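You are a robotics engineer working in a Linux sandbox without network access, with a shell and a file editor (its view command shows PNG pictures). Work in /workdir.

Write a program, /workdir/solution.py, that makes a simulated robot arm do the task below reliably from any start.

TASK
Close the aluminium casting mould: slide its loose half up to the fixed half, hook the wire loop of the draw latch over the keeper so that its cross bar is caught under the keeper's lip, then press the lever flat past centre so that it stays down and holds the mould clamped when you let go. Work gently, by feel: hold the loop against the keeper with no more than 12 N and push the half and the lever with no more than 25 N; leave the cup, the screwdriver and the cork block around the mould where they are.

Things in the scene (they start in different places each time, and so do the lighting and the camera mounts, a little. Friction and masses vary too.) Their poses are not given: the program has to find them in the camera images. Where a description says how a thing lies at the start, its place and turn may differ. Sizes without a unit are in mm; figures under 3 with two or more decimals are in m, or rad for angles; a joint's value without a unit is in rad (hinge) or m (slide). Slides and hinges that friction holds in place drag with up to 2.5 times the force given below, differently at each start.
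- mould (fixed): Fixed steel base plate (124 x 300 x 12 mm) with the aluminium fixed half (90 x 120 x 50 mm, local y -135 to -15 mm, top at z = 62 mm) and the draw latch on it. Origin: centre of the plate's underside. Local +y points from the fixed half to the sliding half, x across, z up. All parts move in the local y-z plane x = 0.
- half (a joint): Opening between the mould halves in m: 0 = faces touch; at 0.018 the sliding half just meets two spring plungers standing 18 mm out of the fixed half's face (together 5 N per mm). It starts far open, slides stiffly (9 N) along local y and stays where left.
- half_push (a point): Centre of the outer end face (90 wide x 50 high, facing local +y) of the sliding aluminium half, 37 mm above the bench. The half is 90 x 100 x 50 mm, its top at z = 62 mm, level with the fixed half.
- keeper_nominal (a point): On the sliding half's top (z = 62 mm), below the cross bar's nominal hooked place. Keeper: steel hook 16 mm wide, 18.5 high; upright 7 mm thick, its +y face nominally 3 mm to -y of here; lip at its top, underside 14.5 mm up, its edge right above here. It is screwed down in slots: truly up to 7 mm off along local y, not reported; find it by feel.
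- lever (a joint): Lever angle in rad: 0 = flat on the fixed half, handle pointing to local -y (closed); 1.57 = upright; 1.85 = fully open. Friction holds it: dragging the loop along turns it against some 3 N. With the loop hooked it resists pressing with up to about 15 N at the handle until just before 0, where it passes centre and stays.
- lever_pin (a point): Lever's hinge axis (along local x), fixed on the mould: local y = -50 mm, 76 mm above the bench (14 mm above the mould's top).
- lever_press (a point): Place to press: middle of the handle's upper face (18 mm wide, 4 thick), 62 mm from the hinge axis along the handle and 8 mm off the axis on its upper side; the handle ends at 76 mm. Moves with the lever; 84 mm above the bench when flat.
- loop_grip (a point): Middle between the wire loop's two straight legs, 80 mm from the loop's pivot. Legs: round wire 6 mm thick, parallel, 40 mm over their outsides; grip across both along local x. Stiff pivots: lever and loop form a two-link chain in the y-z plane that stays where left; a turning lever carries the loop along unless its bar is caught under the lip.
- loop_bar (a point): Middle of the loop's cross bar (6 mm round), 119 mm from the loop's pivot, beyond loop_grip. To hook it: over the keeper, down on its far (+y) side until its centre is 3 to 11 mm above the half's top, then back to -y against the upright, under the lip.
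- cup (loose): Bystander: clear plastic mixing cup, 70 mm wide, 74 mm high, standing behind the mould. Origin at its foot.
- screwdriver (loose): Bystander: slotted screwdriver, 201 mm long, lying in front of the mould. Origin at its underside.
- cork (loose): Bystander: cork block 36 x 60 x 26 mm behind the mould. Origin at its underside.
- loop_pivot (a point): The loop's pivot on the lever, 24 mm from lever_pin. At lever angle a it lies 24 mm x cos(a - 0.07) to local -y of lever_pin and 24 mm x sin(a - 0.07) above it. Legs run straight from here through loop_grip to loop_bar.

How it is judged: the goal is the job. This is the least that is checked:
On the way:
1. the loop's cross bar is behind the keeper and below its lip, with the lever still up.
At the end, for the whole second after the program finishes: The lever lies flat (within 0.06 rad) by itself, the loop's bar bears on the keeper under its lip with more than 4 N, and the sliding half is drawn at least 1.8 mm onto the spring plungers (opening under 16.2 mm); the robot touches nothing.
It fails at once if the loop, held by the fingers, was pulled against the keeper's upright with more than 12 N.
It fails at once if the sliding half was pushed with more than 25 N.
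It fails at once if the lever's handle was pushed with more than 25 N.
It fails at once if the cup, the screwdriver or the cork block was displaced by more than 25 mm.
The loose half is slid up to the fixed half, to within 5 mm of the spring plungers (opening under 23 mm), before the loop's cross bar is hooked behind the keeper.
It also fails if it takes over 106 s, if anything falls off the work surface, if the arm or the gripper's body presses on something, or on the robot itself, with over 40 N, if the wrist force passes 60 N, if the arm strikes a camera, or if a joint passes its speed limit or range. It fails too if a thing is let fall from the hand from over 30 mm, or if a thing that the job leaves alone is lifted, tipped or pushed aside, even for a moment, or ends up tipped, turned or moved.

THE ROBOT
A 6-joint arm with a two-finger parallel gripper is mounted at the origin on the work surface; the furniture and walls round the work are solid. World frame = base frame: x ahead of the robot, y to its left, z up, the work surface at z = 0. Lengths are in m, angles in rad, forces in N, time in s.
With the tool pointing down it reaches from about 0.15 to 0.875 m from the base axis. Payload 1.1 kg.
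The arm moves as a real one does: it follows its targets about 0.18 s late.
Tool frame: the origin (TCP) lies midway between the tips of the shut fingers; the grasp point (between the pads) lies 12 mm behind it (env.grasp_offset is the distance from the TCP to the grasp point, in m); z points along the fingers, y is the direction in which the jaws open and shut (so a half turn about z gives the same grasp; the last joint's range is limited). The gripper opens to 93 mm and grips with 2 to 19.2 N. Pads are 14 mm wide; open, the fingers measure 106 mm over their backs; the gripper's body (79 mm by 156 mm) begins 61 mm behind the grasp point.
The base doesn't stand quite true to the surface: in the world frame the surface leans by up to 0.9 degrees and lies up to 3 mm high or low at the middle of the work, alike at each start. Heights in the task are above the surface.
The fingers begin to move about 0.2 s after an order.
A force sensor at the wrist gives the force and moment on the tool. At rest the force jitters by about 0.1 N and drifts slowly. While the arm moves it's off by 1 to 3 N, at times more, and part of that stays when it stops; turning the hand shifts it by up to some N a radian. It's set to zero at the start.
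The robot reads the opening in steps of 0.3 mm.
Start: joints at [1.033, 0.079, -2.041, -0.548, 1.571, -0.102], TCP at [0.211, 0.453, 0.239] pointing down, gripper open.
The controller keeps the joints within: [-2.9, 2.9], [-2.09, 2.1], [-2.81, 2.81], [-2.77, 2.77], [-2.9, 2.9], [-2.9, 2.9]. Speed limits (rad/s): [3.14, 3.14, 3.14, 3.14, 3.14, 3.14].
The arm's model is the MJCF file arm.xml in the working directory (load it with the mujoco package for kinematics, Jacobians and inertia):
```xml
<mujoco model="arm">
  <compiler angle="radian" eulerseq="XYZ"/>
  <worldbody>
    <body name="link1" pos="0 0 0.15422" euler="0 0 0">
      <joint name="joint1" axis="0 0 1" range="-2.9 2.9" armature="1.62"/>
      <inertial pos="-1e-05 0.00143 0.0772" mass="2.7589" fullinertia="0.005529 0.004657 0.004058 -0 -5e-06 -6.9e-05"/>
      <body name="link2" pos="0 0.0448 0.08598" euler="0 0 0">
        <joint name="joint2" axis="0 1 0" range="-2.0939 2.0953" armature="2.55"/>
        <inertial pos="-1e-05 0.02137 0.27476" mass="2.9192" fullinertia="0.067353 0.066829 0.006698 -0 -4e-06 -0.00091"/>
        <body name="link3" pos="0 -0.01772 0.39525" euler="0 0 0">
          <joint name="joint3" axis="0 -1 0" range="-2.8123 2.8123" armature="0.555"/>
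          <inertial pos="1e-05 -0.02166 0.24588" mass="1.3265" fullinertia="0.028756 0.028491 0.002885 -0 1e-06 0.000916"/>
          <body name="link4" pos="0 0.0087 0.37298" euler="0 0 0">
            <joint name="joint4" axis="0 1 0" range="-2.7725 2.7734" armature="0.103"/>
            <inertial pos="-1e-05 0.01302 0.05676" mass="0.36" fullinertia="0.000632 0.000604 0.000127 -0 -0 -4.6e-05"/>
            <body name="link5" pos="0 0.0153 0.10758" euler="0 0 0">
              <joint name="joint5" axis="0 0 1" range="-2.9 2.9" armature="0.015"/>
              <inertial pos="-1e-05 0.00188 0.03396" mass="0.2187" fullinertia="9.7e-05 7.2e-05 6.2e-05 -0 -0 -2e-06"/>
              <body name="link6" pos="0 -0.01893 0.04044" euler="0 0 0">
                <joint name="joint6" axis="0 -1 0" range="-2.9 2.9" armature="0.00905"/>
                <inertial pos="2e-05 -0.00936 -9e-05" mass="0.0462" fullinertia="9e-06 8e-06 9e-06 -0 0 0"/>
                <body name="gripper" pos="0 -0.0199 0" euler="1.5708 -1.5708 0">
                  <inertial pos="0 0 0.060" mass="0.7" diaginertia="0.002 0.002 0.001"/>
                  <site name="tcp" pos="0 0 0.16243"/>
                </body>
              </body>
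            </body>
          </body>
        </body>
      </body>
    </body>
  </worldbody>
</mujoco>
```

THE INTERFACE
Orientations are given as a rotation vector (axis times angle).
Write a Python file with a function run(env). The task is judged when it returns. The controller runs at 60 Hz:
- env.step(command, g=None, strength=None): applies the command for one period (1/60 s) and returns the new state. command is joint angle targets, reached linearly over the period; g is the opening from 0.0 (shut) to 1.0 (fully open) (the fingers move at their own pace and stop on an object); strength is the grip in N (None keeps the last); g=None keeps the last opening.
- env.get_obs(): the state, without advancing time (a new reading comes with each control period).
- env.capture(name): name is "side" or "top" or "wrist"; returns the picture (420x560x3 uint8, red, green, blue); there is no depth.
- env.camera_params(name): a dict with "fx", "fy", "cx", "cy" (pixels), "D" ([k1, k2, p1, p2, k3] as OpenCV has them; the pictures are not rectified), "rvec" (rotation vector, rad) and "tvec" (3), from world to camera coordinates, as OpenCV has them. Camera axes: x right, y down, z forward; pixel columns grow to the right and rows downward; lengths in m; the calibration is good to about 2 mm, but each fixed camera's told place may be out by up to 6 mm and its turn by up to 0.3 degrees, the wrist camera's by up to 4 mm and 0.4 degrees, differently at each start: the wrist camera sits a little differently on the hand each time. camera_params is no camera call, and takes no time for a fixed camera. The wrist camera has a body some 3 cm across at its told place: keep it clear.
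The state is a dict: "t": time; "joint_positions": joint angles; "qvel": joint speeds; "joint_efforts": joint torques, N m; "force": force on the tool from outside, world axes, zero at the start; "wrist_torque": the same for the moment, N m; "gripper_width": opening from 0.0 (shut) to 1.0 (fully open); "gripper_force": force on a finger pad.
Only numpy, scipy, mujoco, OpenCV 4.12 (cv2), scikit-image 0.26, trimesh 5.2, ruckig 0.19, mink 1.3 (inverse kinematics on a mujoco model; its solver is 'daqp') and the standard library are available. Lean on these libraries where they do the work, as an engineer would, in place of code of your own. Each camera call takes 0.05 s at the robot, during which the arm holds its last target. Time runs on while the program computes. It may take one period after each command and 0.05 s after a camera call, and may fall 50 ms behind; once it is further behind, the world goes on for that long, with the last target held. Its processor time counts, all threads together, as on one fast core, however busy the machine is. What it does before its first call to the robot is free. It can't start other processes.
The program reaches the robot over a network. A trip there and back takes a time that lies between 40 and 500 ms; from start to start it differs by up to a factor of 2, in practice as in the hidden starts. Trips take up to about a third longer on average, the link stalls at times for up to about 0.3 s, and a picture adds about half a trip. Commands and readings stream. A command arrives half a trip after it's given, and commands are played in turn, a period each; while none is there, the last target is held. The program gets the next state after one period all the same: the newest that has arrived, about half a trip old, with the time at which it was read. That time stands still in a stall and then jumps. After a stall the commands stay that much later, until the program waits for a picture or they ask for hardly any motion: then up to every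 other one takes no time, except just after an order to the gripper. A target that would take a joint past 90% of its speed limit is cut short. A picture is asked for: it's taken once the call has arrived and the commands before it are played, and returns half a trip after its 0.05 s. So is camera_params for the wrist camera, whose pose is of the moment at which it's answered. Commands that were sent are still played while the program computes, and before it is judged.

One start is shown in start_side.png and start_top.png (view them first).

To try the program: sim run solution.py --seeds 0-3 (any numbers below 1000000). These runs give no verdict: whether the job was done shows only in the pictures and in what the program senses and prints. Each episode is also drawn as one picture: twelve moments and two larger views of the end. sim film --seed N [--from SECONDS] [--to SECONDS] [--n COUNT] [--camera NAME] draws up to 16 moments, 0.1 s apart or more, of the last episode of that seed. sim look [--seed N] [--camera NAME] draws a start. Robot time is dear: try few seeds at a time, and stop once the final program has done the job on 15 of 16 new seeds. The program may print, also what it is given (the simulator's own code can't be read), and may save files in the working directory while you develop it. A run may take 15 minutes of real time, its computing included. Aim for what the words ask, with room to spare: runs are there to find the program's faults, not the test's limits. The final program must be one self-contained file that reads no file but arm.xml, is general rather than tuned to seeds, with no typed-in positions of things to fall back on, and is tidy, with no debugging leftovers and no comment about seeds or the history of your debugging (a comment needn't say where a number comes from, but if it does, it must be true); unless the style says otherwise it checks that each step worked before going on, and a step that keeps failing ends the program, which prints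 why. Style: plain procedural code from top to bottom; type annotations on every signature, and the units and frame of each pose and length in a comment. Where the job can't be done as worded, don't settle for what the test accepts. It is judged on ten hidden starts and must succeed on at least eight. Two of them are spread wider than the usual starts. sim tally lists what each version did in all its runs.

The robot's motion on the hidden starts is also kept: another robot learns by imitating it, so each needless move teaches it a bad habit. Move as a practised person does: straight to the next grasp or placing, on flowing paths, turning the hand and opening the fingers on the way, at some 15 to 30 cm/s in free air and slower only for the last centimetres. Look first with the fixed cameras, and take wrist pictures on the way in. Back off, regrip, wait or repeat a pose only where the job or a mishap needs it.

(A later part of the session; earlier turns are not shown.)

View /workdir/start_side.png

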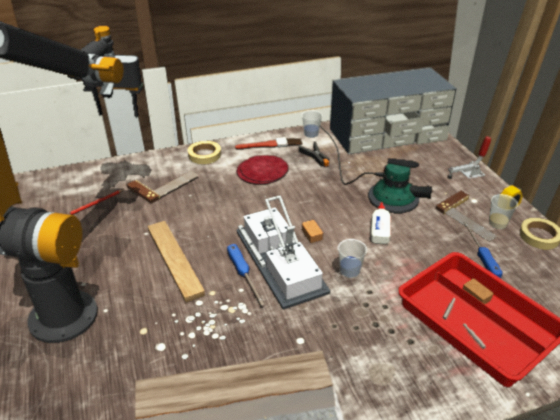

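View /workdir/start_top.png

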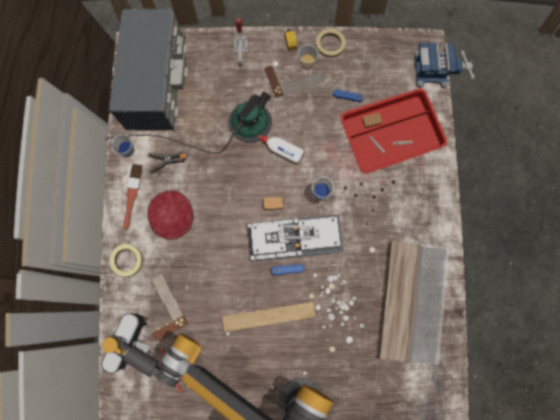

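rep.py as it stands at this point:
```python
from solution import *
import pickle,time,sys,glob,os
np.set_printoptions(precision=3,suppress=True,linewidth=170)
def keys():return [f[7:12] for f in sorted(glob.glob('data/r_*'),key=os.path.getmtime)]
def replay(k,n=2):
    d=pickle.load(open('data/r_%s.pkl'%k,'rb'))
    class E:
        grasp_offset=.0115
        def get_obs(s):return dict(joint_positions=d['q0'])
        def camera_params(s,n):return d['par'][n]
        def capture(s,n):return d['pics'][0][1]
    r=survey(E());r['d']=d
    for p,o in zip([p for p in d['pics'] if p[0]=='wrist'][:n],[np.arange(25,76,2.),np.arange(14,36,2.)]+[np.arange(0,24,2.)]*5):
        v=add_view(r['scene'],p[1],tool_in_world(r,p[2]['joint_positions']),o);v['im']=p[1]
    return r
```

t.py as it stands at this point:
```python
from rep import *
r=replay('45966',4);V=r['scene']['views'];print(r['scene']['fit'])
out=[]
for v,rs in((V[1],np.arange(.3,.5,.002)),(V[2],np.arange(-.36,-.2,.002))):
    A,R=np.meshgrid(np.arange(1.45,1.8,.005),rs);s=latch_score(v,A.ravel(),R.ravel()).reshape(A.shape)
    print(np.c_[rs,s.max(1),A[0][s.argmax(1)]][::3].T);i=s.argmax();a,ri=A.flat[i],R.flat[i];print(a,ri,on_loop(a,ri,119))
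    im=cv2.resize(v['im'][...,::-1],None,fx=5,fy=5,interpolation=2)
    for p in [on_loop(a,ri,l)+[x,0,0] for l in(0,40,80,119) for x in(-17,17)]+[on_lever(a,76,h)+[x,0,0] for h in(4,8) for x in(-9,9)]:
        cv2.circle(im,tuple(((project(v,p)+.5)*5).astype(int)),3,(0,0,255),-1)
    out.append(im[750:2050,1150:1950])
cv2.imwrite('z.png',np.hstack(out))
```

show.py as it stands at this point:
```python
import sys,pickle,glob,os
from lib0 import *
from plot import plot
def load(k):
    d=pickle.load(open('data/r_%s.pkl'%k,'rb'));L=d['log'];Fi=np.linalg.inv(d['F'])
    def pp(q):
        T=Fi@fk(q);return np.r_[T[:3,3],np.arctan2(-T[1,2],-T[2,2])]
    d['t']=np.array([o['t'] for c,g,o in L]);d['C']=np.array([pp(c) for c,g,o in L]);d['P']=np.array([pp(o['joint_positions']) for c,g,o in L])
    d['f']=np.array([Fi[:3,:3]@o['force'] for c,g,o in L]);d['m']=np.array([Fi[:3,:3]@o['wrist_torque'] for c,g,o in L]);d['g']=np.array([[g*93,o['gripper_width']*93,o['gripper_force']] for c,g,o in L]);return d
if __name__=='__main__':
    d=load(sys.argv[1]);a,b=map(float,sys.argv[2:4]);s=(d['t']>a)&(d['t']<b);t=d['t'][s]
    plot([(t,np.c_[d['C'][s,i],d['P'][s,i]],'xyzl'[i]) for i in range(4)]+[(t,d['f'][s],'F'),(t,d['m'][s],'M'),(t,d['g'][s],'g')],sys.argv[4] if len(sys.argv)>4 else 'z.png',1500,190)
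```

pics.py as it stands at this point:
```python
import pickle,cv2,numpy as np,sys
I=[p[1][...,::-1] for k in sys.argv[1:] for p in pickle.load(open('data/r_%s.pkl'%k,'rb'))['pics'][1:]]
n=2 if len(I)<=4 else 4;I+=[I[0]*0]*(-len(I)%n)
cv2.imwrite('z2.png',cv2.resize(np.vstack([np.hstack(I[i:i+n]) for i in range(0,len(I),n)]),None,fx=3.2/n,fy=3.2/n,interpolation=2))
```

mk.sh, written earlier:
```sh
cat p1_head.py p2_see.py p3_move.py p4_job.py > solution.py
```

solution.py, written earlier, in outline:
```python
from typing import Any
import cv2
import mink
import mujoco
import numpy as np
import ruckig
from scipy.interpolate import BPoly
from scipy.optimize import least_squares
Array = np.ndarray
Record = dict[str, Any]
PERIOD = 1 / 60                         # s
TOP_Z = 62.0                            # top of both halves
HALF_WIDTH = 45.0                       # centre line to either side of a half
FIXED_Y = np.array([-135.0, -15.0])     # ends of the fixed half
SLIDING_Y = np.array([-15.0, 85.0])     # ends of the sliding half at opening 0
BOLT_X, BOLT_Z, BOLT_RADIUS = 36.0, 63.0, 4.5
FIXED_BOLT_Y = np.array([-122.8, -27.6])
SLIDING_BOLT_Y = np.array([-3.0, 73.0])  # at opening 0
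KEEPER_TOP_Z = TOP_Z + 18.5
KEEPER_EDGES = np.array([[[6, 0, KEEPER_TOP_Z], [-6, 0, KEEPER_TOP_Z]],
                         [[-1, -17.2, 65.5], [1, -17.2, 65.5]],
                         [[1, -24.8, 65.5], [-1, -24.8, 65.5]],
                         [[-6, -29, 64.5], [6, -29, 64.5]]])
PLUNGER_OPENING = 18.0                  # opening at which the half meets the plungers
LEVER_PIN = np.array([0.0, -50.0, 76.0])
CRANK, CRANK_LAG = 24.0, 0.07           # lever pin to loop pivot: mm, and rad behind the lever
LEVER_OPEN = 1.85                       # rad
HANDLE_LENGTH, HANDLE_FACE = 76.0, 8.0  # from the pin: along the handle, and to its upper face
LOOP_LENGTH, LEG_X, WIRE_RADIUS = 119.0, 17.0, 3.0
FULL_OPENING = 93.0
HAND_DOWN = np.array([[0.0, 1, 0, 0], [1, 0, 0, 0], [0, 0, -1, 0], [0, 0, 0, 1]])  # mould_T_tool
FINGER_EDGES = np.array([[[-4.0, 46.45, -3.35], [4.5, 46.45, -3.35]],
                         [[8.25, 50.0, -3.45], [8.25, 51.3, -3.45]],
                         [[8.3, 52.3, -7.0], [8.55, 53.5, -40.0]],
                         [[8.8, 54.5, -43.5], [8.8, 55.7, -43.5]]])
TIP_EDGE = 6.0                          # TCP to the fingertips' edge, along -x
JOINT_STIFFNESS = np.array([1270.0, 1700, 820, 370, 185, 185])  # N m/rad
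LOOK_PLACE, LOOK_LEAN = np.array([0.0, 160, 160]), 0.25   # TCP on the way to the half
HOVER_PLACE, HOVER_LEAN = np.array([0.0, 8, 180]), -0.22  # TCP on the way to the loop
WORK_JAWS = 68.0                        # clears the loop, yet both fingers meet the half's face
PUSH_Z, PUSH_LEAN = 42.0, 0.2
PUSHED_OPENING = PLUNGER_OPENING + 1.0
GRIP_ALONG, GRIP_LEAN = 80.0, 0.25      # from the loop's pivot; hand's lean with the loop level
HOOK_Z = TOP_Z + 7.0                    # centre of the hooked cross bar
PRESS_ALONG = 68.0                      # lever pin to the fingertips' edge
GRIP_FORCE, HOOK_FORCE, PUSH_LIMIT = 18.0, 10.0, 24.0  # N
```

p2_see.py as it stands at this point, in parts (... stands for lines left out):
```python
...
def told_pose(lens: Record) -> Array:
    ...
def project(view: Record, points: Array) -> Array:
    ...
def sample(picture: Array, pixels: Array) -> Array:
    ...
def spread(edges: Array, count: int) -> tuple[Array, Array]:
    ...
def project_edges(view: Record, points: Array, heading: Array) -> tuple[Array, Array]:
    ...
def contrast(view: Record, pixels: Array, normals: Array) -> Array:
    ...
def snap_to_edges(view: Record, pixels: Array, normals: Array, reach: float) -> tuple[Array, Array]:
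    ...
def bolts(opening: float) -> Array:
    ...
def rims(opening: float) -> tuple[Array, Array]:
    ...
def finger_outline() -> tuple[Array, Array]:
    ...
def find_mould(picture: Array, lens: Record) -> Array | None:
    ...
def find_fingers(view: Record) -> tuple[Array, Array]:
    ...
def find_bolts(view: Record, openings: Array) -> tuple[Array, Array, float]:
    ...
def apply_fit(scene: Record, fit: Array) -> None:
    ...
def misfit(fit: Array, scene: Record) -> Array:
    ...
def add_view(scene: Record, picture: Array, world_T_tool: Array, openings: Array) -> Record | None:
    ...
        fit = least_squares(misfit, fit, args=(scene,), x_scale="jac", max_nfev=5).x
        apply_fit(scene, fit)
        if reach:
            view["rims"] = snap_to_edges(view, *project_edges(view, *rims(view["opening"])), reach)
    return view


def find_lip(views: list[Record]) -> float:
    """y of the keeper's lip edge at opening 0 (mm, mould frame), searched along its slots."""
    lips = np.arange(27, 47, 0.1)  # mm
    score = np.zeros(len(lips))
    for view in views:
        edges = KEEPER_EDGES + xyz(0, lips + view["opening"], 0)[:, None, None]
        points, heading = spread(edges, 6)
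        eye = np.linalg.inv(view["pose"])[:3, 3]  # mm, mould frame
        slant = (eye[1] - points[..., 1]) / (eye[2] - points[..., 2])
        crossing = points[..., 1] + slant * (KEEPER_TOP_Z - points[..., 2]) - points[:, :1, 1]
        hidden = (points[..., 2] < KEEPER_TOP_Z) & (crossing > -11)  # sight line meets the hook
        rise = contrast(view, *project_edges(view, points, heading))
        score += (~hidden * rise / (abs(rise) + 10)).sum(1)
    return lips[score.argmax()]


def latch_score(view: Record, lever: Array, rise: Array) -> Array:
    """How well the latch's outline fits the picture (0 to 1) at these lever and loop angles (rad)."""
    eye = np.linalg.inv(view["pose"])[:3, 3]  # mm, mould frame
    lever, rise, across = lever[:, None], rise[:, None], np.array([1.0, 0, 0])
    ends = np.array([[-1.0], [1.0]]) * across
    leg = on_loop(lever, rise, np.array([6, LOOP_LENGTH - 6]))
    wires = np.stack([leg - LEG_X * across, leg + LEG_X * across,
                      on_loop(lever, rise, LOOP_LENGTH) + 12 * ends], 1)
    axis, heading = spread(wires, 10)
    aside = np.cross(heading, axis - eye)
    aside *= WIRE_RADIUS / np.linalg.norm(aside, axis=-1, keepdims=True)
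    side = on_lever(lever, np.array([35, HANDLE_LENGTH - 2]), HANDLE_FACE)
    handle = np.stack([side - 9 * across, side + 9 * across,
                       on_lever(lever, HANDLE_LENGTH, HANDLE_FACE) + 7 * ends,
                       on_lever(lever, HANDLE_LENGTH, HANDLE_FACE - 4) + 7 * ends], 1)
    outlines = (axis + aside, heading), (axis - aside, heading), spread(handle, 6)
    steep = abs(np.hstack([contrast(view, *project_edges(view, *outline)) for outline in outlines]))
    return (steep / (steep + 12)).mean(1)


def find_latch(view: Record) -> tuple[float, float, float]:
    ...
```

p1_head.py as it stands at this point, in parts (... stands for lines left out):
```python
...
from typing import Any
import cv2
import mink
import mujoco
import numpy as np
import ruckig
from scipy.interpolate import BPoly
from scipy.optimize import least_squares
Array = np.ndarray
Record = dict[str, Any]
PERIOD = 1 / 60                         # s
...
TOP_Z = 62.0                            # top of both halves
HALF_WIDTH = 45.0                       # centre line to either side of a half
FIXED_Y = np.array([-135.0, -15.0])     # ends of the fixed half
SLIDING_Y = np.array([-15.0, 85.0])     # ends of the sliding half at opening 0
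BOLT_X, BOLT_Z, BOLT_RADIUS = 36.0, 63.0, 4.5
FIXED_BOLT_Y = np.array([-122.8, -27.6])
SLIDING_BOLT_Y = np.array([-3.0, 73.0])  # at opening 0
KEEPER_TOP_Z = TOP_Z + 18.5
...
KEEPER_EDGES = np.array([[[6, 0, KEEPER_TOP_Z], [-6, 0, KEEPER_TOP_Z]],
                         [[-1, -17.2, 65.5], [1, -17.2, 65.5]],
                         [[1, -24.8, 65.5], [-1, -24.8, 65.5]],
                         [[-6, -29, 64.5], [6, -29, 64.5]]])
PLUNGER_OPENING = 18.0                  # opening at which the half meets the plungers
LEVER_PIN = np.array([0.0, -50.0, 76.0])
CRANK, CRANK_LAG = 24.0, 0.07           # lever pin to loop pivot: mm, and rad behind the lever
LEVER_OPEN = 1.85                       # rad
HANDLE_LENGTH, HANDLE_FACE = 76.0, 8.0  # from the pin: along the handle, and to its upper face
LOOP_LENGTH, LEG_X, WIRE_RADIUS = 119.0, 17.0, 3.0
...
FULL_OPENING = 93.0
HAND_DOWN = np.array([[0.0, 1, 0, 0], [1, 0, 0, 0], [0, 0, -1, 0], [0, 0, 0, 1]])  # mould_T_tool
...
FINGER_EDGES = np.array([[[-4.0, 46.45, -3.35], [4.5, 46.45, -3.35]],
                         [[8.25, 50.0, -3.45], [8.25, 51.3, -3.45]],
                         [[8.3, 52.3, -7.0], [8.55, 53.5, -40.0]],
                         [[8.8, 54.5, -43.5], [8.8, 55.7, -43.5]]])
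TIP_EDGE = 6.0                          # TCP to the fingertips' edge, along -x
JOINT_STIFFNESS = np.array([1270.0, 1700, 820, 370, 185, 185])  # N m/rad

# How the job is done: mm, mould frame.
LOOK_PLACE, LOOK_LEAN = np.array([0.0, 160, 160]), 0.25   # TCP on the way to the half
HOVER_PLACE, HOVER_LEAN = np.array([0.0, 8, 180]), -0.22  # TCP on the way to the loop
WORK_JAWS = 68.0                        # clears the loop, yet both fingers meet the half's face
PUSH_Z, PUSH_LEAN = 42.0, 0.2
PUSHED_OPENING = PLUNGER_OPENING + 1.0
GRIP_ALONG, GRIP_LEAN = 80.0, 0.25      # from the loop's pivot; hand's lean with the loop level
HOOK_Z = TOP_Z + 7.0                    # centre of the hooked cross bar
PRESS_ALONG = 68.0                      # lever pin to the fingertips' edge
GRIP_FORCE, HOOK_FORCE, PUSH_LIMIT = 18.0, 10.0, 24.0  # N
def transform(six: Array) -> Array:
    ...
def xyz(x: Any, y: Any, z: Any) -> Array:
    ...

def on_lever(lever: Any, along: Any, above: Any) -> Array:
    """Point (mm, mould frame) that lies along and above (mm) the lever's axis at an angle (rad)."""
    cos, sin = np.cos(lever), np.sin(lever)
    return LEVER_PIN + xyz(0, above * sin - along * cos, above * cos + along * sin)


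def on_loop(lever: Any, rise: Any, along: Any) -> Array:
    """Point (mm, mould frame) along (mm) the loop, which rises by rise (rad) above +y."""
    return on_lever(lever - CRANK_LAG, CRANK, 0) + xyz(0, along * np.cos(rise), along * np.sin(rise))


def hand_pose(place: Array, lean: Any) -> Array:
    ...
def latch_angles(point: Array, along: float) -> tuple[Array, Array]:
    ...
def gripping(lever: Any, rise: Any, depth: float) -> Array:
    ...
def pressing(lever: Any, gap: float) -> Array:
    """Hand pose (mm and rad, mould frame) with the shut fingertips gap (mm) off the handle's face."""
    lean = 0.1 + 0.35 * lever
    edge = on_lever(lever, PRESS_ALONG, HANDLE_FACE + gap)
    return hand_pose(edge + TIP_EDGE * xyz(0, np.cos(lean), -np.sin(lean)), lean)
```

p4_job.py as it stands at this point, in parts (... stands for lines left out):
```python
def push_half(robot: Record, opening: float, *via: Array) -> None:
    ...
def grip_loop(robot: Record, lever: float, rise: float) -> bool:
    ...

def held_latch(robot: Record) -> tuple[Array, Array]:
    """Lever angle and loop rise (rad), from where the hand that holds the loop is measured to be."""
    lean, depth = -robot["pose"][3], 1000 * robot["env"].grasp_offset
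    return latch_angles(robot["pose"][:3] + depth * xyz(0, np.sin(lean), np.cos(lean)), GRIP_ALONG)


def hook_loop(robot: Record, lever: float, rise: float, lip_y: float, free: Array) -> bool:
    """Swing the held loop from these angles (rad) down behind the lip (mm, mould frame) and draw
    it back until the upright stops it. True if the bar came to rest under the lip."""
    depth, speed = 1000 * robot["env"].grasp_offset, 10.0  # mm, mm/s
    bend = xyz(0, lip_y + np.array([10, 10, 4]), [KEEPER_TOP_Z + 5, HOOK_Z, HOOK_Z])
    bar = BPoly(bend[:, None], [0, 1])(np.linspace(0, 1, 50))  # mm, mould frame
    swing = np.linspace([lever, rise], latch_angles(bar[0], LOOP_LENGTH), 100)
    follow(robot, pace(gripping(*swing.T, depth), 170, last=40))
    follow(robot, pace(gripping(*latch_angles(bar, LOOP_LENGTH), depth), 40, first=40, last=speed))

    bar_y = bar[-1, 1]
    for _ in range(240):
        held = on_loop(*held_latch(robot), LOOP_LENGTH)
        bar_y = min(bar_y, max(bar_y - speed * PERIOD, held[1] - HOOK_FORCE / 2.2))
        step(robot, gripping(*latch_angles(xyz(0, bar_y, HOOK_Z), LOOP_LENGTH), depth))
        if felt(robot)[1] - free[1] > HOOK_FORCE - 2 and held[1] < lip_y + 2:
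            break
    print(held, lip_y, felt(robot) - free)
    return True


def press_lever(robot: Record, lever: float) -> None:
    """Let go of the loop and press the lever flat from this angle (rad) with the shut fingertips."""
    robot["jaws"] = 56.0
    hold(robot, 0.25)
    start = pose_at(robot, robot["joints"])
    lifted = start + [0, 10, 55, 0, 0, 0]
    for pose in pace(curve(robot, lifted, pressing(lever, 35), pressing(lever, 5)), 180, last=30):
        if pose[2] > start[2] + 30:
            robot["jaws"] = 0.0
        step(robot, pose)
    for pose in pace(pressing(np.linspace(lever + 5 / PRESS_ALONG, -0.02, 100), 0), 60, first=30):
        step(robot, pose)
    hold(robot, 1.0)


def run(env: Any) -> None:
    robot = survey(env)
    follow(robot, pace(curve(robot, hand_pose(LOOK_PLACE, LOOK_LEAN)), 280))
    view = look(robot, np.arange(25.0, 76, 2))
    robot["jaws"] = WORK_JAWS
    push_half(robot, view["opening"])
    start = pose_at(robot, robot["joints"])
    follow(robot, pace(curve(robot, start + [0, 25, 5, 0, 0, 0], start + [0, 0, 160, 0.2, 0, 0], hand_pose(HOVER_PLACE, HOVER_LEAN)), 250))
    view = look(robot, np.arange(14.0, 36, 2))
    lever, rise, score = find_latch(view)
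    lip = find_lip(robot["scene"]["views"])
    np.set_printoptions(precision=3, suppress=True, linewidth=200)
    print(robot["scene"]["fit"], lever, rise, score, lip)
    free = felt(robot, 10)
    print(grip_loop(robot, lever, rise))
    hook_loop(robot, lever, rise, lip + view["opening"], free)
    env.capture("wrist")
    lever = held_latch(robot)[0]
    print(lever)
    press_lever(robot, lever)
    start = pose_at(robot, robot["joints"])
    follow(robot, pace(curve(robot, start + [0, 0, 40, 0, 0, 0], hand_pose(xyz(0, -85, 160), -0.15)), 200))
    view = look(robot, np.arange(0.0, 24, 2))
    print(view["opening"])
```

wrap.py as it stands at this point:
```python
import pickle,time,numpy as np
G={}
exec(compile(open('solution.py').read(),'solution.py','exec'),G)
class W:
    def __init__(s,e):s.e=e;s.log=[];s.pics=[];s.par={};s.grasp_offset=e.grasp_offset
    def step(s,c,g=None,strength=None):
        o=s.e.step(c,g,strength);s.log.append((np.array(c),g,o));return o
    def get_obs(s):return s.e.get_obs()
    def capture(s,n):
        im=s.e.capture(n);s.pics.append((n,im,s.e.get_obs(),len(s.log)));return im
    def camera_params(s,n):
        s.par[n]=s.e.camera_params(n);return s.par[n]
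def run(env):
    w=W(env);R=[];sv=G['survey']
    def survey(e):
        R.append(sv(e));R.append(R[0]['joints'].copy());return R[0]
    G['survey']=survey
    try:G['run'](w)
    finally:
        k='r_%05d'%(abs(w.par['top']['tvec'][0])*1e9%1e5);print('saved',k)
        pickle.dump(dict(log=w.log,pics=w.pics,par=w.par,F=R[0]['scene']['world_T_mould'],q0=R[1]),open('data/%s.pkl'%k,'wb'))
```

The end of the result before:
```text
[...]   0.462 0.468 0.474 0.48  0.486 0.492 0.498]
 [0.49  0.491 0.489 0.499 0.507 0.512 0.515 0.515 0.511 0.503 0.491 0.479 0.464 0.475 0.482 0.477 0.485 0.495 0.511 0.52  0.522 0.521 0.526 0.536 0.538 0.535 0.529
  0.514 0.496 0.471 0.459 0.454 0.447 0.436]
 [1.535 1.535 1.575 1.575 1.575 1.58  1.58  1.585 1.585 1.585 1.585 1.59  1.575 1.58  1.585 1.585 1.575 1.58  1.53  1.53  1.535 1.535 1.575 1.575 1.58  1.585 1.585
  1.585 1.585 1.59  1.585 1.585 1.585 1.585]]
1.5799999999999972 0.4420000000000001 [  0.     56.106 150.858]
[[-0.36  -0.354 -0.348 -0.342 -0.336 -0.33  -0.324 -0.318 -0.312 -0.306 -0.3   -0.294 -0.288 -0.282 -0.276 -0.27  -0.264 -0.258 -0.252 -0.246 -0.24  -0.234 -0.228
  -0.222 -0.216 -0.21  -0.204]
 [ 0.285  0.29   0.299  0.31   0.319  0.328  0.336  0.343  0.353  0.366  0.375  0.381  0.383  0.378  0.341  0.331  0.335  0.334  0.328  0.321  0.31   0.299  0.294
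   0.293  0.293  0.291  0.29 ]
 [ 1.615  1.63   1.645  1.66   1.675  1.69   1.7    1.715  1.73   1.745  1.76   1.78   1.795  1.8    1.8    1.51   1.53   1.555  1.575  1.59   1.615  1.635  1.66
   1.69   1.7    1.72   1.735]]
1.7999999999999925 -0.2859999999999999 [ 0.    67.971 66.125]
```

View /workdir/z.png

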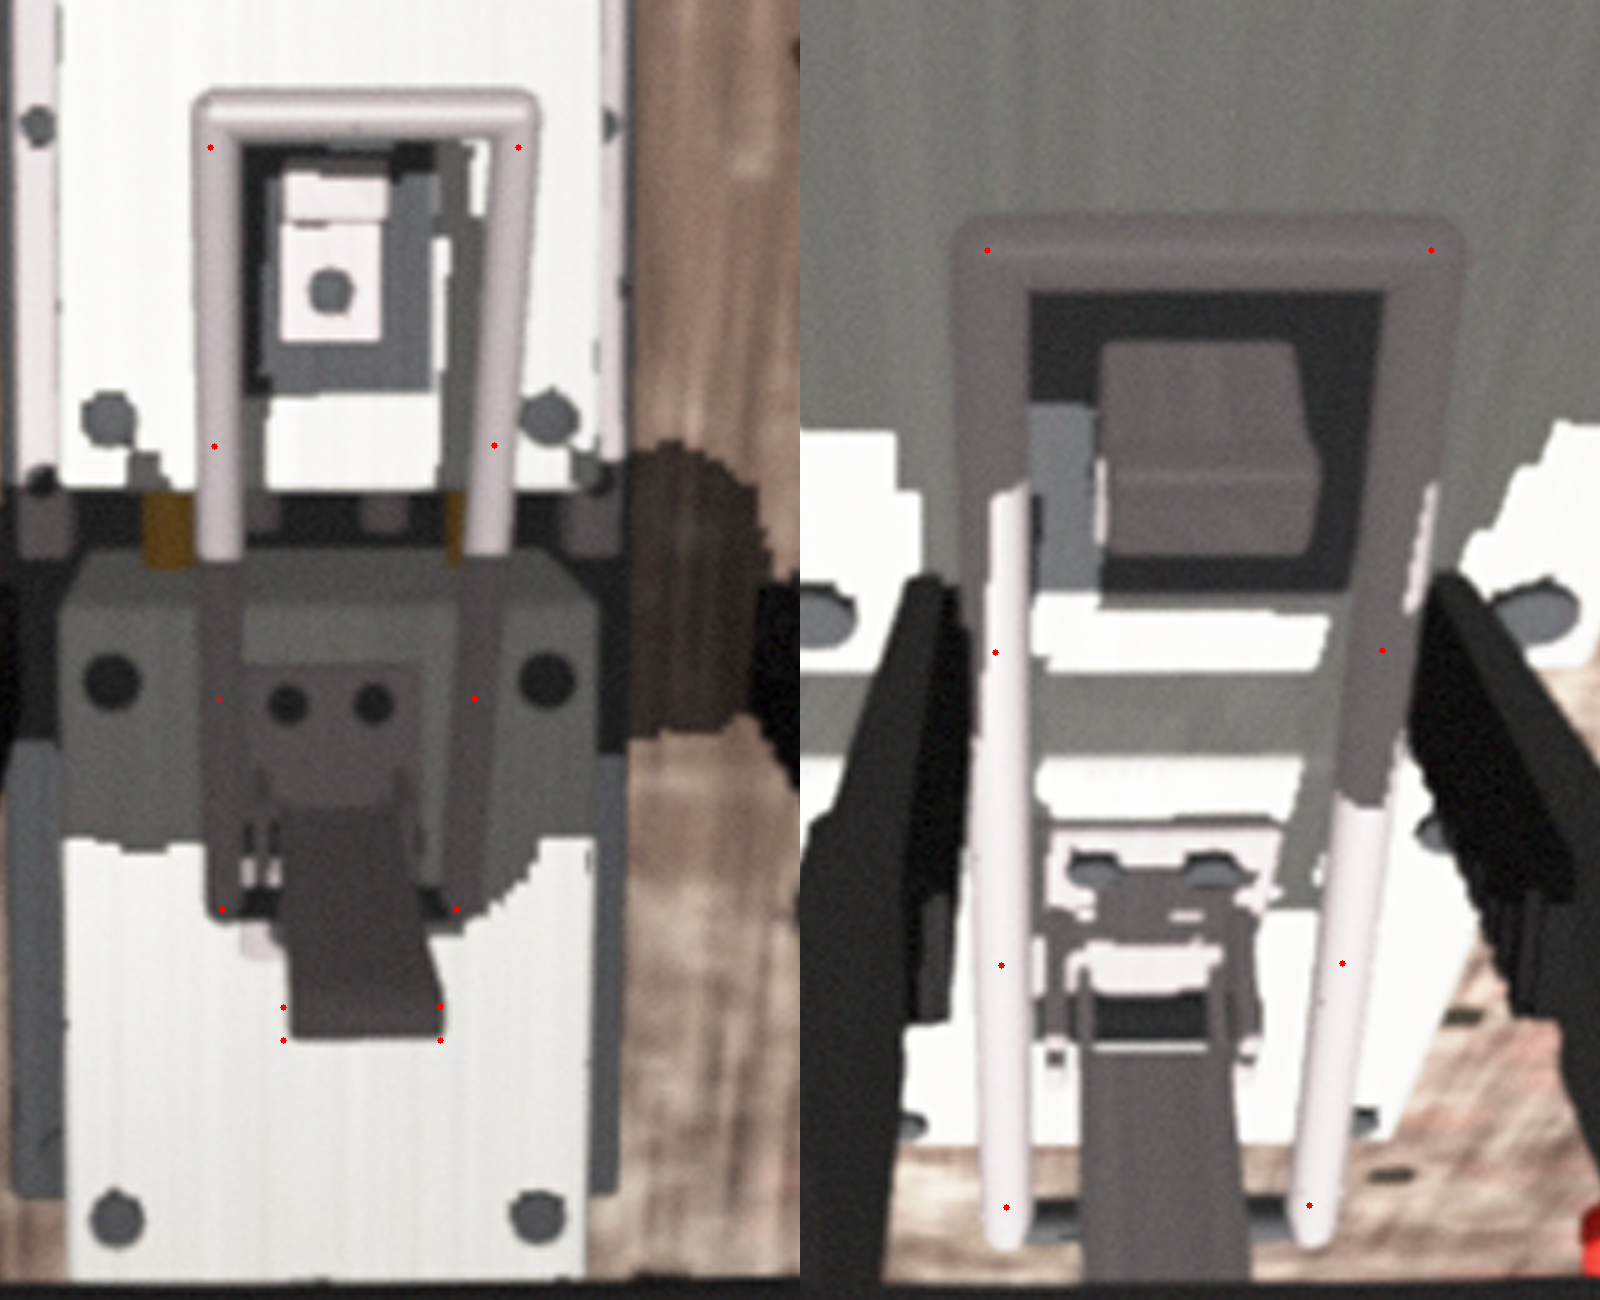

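```bash
cd /workdir; cat > t.py <<'E'
from rep import *
import solution as S
def scan(V,a,rs):
    A,R=np.meshgrid(a,rs)
    for L in np.arange(116,127,1.):
        S.LOOP_LENGTH=L;s=sum(latch_score(v,A.ravel(),R.ravel()) for v in V)/len(V);i=s.argmax();print(L,round(s[i],3),round(A.flat[i],3),round(R.flat[i],3),on_loop(A.flat[i],R.flat[i],L))
r=replay('45966',4);V=r['scene']['views']
print('seed3 v0+v1');scan(V[:2],np.arange(1.45,1.8,.005),np.arange(.3,.5,.003))
print('seed3 held');scan(V[2:3],np.arange(1.45,1.85,.005),np.arange(-.36,-.2,.003))
print('seed3 flat');scan(V[3:4],np.arange(-.02,.03,.005),np.arange(1.1,1.6,.003))
r=replay('43205');print('seed2',find_lip(r['scene']['views']));scan(r['scene']['views'][1:],np.arange(1.4,1.7,.005),np.arange(.4,.62,.003))
E
python t.py
```

```text
seed3 v0+v1
116.0 0.471 1.58 0.39 [  0.     55.831 144.058]
117.0 0.469 1.575 0.393 [  0.     56.502 144.755]
118.0 0.461 1.53 0.39 [  0.     56.486 144.715]
119.0 0.451 1.575 0.396 [  0.     58.213 145.85 ]
120.0 0.457 1.595 0.396 [  0.     59.615 146.263]
121.0 0.479 1.58 0.399 [  0.     60.037 146.964]
122.0 0.47 1.535 0.396 [  0.     60.024 146.925]
123.0 0.458 1.53 0.408 [  0.     60.25  148.656]
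124.0 0.442 1.53 0.423 [  0.     60.417 150.755]
125.0 0.432 1.525 0.444 [  0.     60.107 153.534]
126.0 0.424 1.53 0.474 [  0.     59.455 157.365]
seed3 held
116.0 0.356 1.85 -0.315 [ 0.    65.277 63.538]
117.0 0.38 1.85 -0.3 [ 0.    66.759 64.901]
118.0 0.384 1.83 -0.291 [ 0.    67.553 65.716]
119.0 0.383 1.8 -0.285 [ 0.    68.005 66.239]
120.0 0.378 1.75 -0.288 [ 0.    67.673 65.773]
121.0 0.373 1.71 -0.285 [ 0.    67.779 65.923]
122.0 0.363 1.7 -0.273 [ 0.    68.902 67.064]
123.0 0.355 1.665 -0.267 [ 0.    69.223 67.541]
124.0 0.349 1.595 -0.273 [ 0.    68.309 66.542]
125.0 0.345 1.565 -0.267 [ 0.    68.753 66.951]
126.0 0.338 1.49 -0.273 [ 0.    67.728 65.755]
seed3 flat
116.0 0.435 0.025 1.421 [  0.    -56.664 189.621]
117.0 0.437 0.02 1.421 [  0.    -56.509 190.49 ]
118.0 0.439 0.02 1.421 [  0.    -56.36  191.479]
119.0 0.436 0.02 1.421 [  0.    -56.211 192.468]
120.0 0.439 0.02 1.421 [  0.    -56.062 193.457]
121.0 0.438 0.0 1.421 [  0.    -55.884 193.966]
122.0 0.438 0.0 1.421 [  0.    -55.734 194.955]
123.0 0.44 0.0 1.421 [  0.    -55.585 195.944]
124.0 0.439 0.025 1.418 [  0.    -55.103 197.476]
125.0 0.435 0.025 1.418 [  0.    -54.95  198.464]
126.0 0.431 0.02 1.424 [  0.    -55.54  199.445]
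seed2 39.80000000000018
116.0 0.594 1.51 0.472 [  0.     50.186 152.537]
117.0 0.6 1.51 0.487 [  0.     50.268 154.548]
118.0 0.601 1.51 0.505 [  0.     50.14  156.884]
119.0 0.6 1.51 0.508 [  0.     50.842 157.68 ]
120.0 0.602 1.51 0.439 [  0.     55.491 150.799]
121.0 0.619 1.51 0.457 [  0.     55.453 153.187]
122.0 0.624 1.51 0.475 [  0.     55.364 155.59 ]
123.0 0.62 1.51 0.493 [  0.     55.223 158.007]
124.0 0.614 1.51 0.481 [  0.     56.8   157.166]
125.0 0.616 1.51 0.496 [  0.     56.806 159.284]
126.0 0.613 1.51 0.508 [  0.     56.958 161.085]
```

```bash
cd /workdir; python - <<'E'
s=open('p2_see.py').read()
a=s.index('def latch_score')
s=s[:a]+'''def edge_score(view: Record, points: Array, heading: Array) -> Array:
    """How plainly an edge shows at each point (mm, mould frame), in light or shade: -1 to 1."""
    pixels, normals = project_edges(view, points, heading)
    rise = contrast(view, pixels, normals)
    return rise / (abs(rise) + 3 + 0.1 * abs(sample(view["grey"], pixels)))


def wire_score(view: Record, wires: Array, radius: float, count: int) -> Array:
    """How plainly both flanks of round wires (..., n, 2, 3; mm, mould frame) show: 0 to 1."""
    axis, heading = spread(wires, count)
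    aside = np.cross(heading, axis - np.linalg.inv(view["pose"])[:3, 3])
    aside *= radius / np.linalg.norm(aside, axis=-1, keepdims=True)
    both = edge_score(view, axis + aside, heading) * edge_score(view, axis - aside, heading)
    return np.sqrt(abs(both)).mean(-1)


def find_lever(views: list[Record], levers: Array) -> float:
    """Of these lever angles (rad), the one at which its handle and the loop's pivot show best."""
    side = on_lever(levers[:, None], HANDLE_LENGTH - np.array([30, 1]), HANDLE_FACE)
    tip = on_lever(levers[:, None], HANDLE_LENGTH, HANDLE_FACE - 4) + xyz([-7, 7], 0, 0)
    pivot = loop_pivot(levers)[:, None, None] + xyz([[-13, -11], [11, 13]], 0, 0)
    sides = side[:, None] + xyz([[-9], [9]], 0, 0)
    score = np.zeros(len(levers))
    for view in views:
        score += 2 * abs(edge_score(view, *spread(sides, 8))).mean(1)
        score += abs(edge_score(view, *spread(tip[:, None], 8)).mean(1))
        score += wire_score(view, pivot, 2.0, 3)
    return levers[score.argmax()]


def find_loop(views: list[Record], lever: float, lengths: Array) -> tuple[float, float, float]:
    """The loop's rise above +y (rad), its length (about one of lengths, mm) and a score (0 to 1)."""
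    tried = np.stack(np.meshgrid(np.arange(-0.3, 1.5, 0.008), lengths), -1).reshape(-1, 2)
    finer = np.mgrid[-4:5, -4:5].reshape(2, -1).T * [0.0015, 0.15]
    for _ in range(2):
        rise, length = tried[:, :1], tried[:, 1:]
        legs = on_loop(lever, rise, length * [0.2, 0.95])[:, None] + xyz([[-LEG_X], [LEG_X]], 0, 0)
        bar = on_loop(lever, rise, length)[:, None] + xyz([-12, 12], 0, 0)
        score = np.mean([np.sqrt(wire_score(view, legs, WIRE_RADIUS, 8) * wire_score(view, bar, WIRE_RADIUS, 8))
                         for view in views], axis=0)
        best = tried[np.argsort(score)[-8:]]
        tried = (best[:, None] + finer).reshape(-1, 2)
    return best[-1, 0], best[-1, 1], score.max()


'''
s=s.replace('''        rise = contrast(view, *project_edges(view, points, heading))
        score += (~hidden * rise / (abs(rise) + 10)).sum(1)''','''        score += (~hidden * edge_score(view, points, heading)).sum(1)''')
a=s.index('def find_lip');b=s.index('def edge_score');c=s.index('def find_lever')
s=s[:a]+s[b:c]+s[a:b]+s[c:]
open('p2_see.py','w').write(s)
s=open('p1_head.py').read()
s=s.replace('''def on_loop(''','''def loop_pivot(lever: Any) -> Array:
    """The loop's pivot (mm, mould frame) at a lever angle (rad)."""
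    return on_lever(lever - CRANK_LAG, CRANK, 0)


def on_loop(''').replace("return on_lever(lever - CRANK_LAG, CRANK, 0) + xyz","return loop_pivot(lever) + xyz")
s=s.replace("np.array([0.0, 160, 160]), 0.25 ","np.array([0.0, 155, 180]), 0.38 ").replace("lean = 0.1 + 0.35 * lever","lean = 0.4 * lever")
open('p1_head.py','w').write(s)
s=open('p4_job.py').read()
a=s.index('def hook_loop');b=s.index('def press_lever')
s=s[:a]+'''def hook_loop(robot: Record, lever: float, rise: float, length: float, lip_y: float) -> bool:
    """Swing the held loop from these angles (rad) down behind the lip (mm, mould frame) and draw
    it back until the upright stops it. True if the bar came to rest under the lip."""
    depth, speed = 1000 * robot["env"].grasp_offset, 10.0  # mm, mm/s
    free = felt(robot)
    bend = xyz(0, lip_y + np.array([9, 9, 4]), [KEEPER_TOP_Z + 5, HOOK_Z, HOOK_Z])
    path = BPoly(bend[:, None], [0, 1])(np.linspace(0, 1, 50))  # of the bar: mm, mould frame
    swing = np.linspace([lever, rise], latch_angles(path[0], length), 100)
    follow(robot, pace(gripping(*swing.T, depth), 170, last=40))
    follow(robot, pace(gripping(*latch_angles(path, length), depth), 40, first=40, last=speed))

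    bar = path[-1]
    for _ in range(240):
        held, force = on_loop(*held_latch(robot), length), felt(robot) - free
        bar[1] = min(bar[1], max(bar[1] - speed * PERIOD, held[1] - HOOK_FORCE / 2.5))
        if force[2] > 4 + abs(force[1]):  # the bar rests on the half
            bar[2] = min(bar[2] + speed * PERIOD, held[2] + 3)
        step(robot, gripping(*latch_angles(bar, length), depth))
        if force[1] > HOOK_FORCE - 2.5 and held[1] < lip_y + 2:
            break
    print(held, bar, lip_y, force)
    return True


'''+s[b:]
s=s.replace('''    lever, rise, score = find_latch(view)
''','''    lever = find_lever(robot["scene"]["views"], np.arange(1.0, 1.9, 0.004))
    rise, length, score = find_loop(robot["scene"]["views"], lever, LOOP_LENGTH + np.arange(-8, 8.1, 0.8))
''').replace("lever, rise, score, lip)","np.array([lever, rise, length, score, lip]))").replace("    free = felt(robot, 10)\n","").replace('''lever, rise, lip + view["opening"], free)''','''lever, rise, length, lip + view["opening"])''').replace("-0.02, 100","-0.01, 100").replace("hold(robot, 1.0)","hold(robot, 0.5)")
open('p4_job.py','w').write(s)
E
sh mk.sh; cat > ov.py <<'E'
from rep import *
out=[]
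for k in sys.argv[1:] or keys():
    r=replay(k);V=r['scene']['views'];t=time.time();a=find_lever(V,np.arange(1,1.9,.004));ri,L,sc=find_loop(V,a,119+np.arange(-8,8.1,.8));lip=find_lip(V);t=time.time()-t
    print(k,np.array([a,ri,L,sc,lip,L-lip,t]),np.array([find_lever([v],np.arange(1,1.9,.004)) for v in V]+[find_lip([v]) for v in V]),np.array([v['opening'] for v in V]),[int(v['bolts'][1].sum()) for v in V],r['scene']['world_T_mould'][:3,2:].T.ravel())
    for v in V:
        im=cv2.resize(v['im'][...,::-1],None,fx=2.5,fy=2.5,interpolation=2)
        for p in [on_loop(a,ri,l)+[x,0,0] for l in(0,80,L) for x in(-17,17)]+[on_lever(a,76,4)+[x,0,0] for x in(-9,9)]+[xyz(x,lip+v['opening'],80.5) for x in(-8,8)]+list(bolts(v['opening'])):
            cv2.circle(im,tuple(((project(v,p)+.5)*2.5).astype(int)),2,(0,0,255),-1)
        out.append(im[370:1040,570:900])
n=6;out+=[out[0]*0]*(-len(out)%n);cv2.imwrite('z2.png',np.vstack([np.hstack(out[i:i+n]) for i in range(0,len(out),n)]))
E
python ov.py; sim run wrap.py --seeds 3-4
```

```text
43205 [  1.508  -0.193 115.      0.337  39.8    75.2     0.086] [ 1.     1.508 39.8   39.8  ] [60.426 27.948] [5, 7] [  0.008  -0.01    1.    528.228 102.079   0.508]
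45966 [  1.588   0.398 120.8     0.468  39.1    81.7     0.083] [ 1.592  1.588 40.6   38.8  ] [47.228 19.291] [8, 8] [  0.014  -0.014   1.    601.486  21.458  -0.114]
seed 3: ran (22.7 s, 0.59 s of it while the program computed)
  peaks (forces smoothed over 0.04 s; joint_speed as a share of its limit): {'wrist_N': 15.0, 'joint_speed': 0.26}
  printed:
    [-1.998  9.802 -0.144  0.014  0.014 -0.009 -0.486  0.088 -0.66  -0.004 -0.002 -0.002 47.263  0.094  0.034  0.291 19.747 -0.095 -0.027 -0.292] [  1.58    0.399 121.2     0.479  39.1  ]
    True
    [ 0.    58.939 68.179] [ 0.    54.939 69.   ] 58.84688089365957 [-2.04   7.841  3.903]
    1.2824530008169719
    7.838393881872345
    saved r_45966
seed 4: ran (22.37 s, 0.64 s of it while the program computed)
  peaks (forces smoothed over 0.04 s; joint_speed as a share of its limit): {'wrist_N': 15.61, 'joint_speed': 0.3}
  printed:
    [ 6.422 -4.173  0.31  -0.     0.012  0.006 -0.407 -1.33   3.646 -0.002 -0.002 -0.003 60.274  0.128  0.051  0.044 19.546 -0.124 -0.054 -0.041] [  1.424   0.617 120.45    0.566  42.9  ]
    True
    [ 0.    62.381 68.061] [ 0.    58.381 69.   ] 62.44557060422788 [ 2.004  7.766 -2.112]
    1.4795006597954978
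    4.137121470868273
    saved r_70713
seed 3 drawn, picture: /workdir/pics/film_10_3.png
seed 4 drawn, picture: /workdir/pics/film_10_4.png
2 run
```

```bash
cd /workdir; python show.py 70713 4 23; python pics.py 45966 70713; cp z2.png z3.png; python ov.py
```

View /workdir/z.png

View /workdir/z3.png

View /workdir/z2.png

```text
43205 [  1.508  -0.193 115.      0.337  39.8    75.2     0.085] [ 1.     1.508 39.8   39.8  ] [60.426 27.948] [5, 7] [  0.008  -0.01    1.    528.228 102.079   0.508]
45966 [  1.58    0.399 121.2     0.479  39.1    82.1     0.082] [ 1.652  1.588 40.8   38.7  ] [47.263 19.747] [8, 8] [  0.015  -0.014   1.    601.492  21.684  -0.144]
70713 [  1.424   0.617 120.45    0.566  42.9    77.55    0.083] [ 1.832  1.424 42.7   31.9  ] [60.274 19.546] [7, 5] [  0.012  -0.003   1.    593.123  34.307   0.31 ]
```

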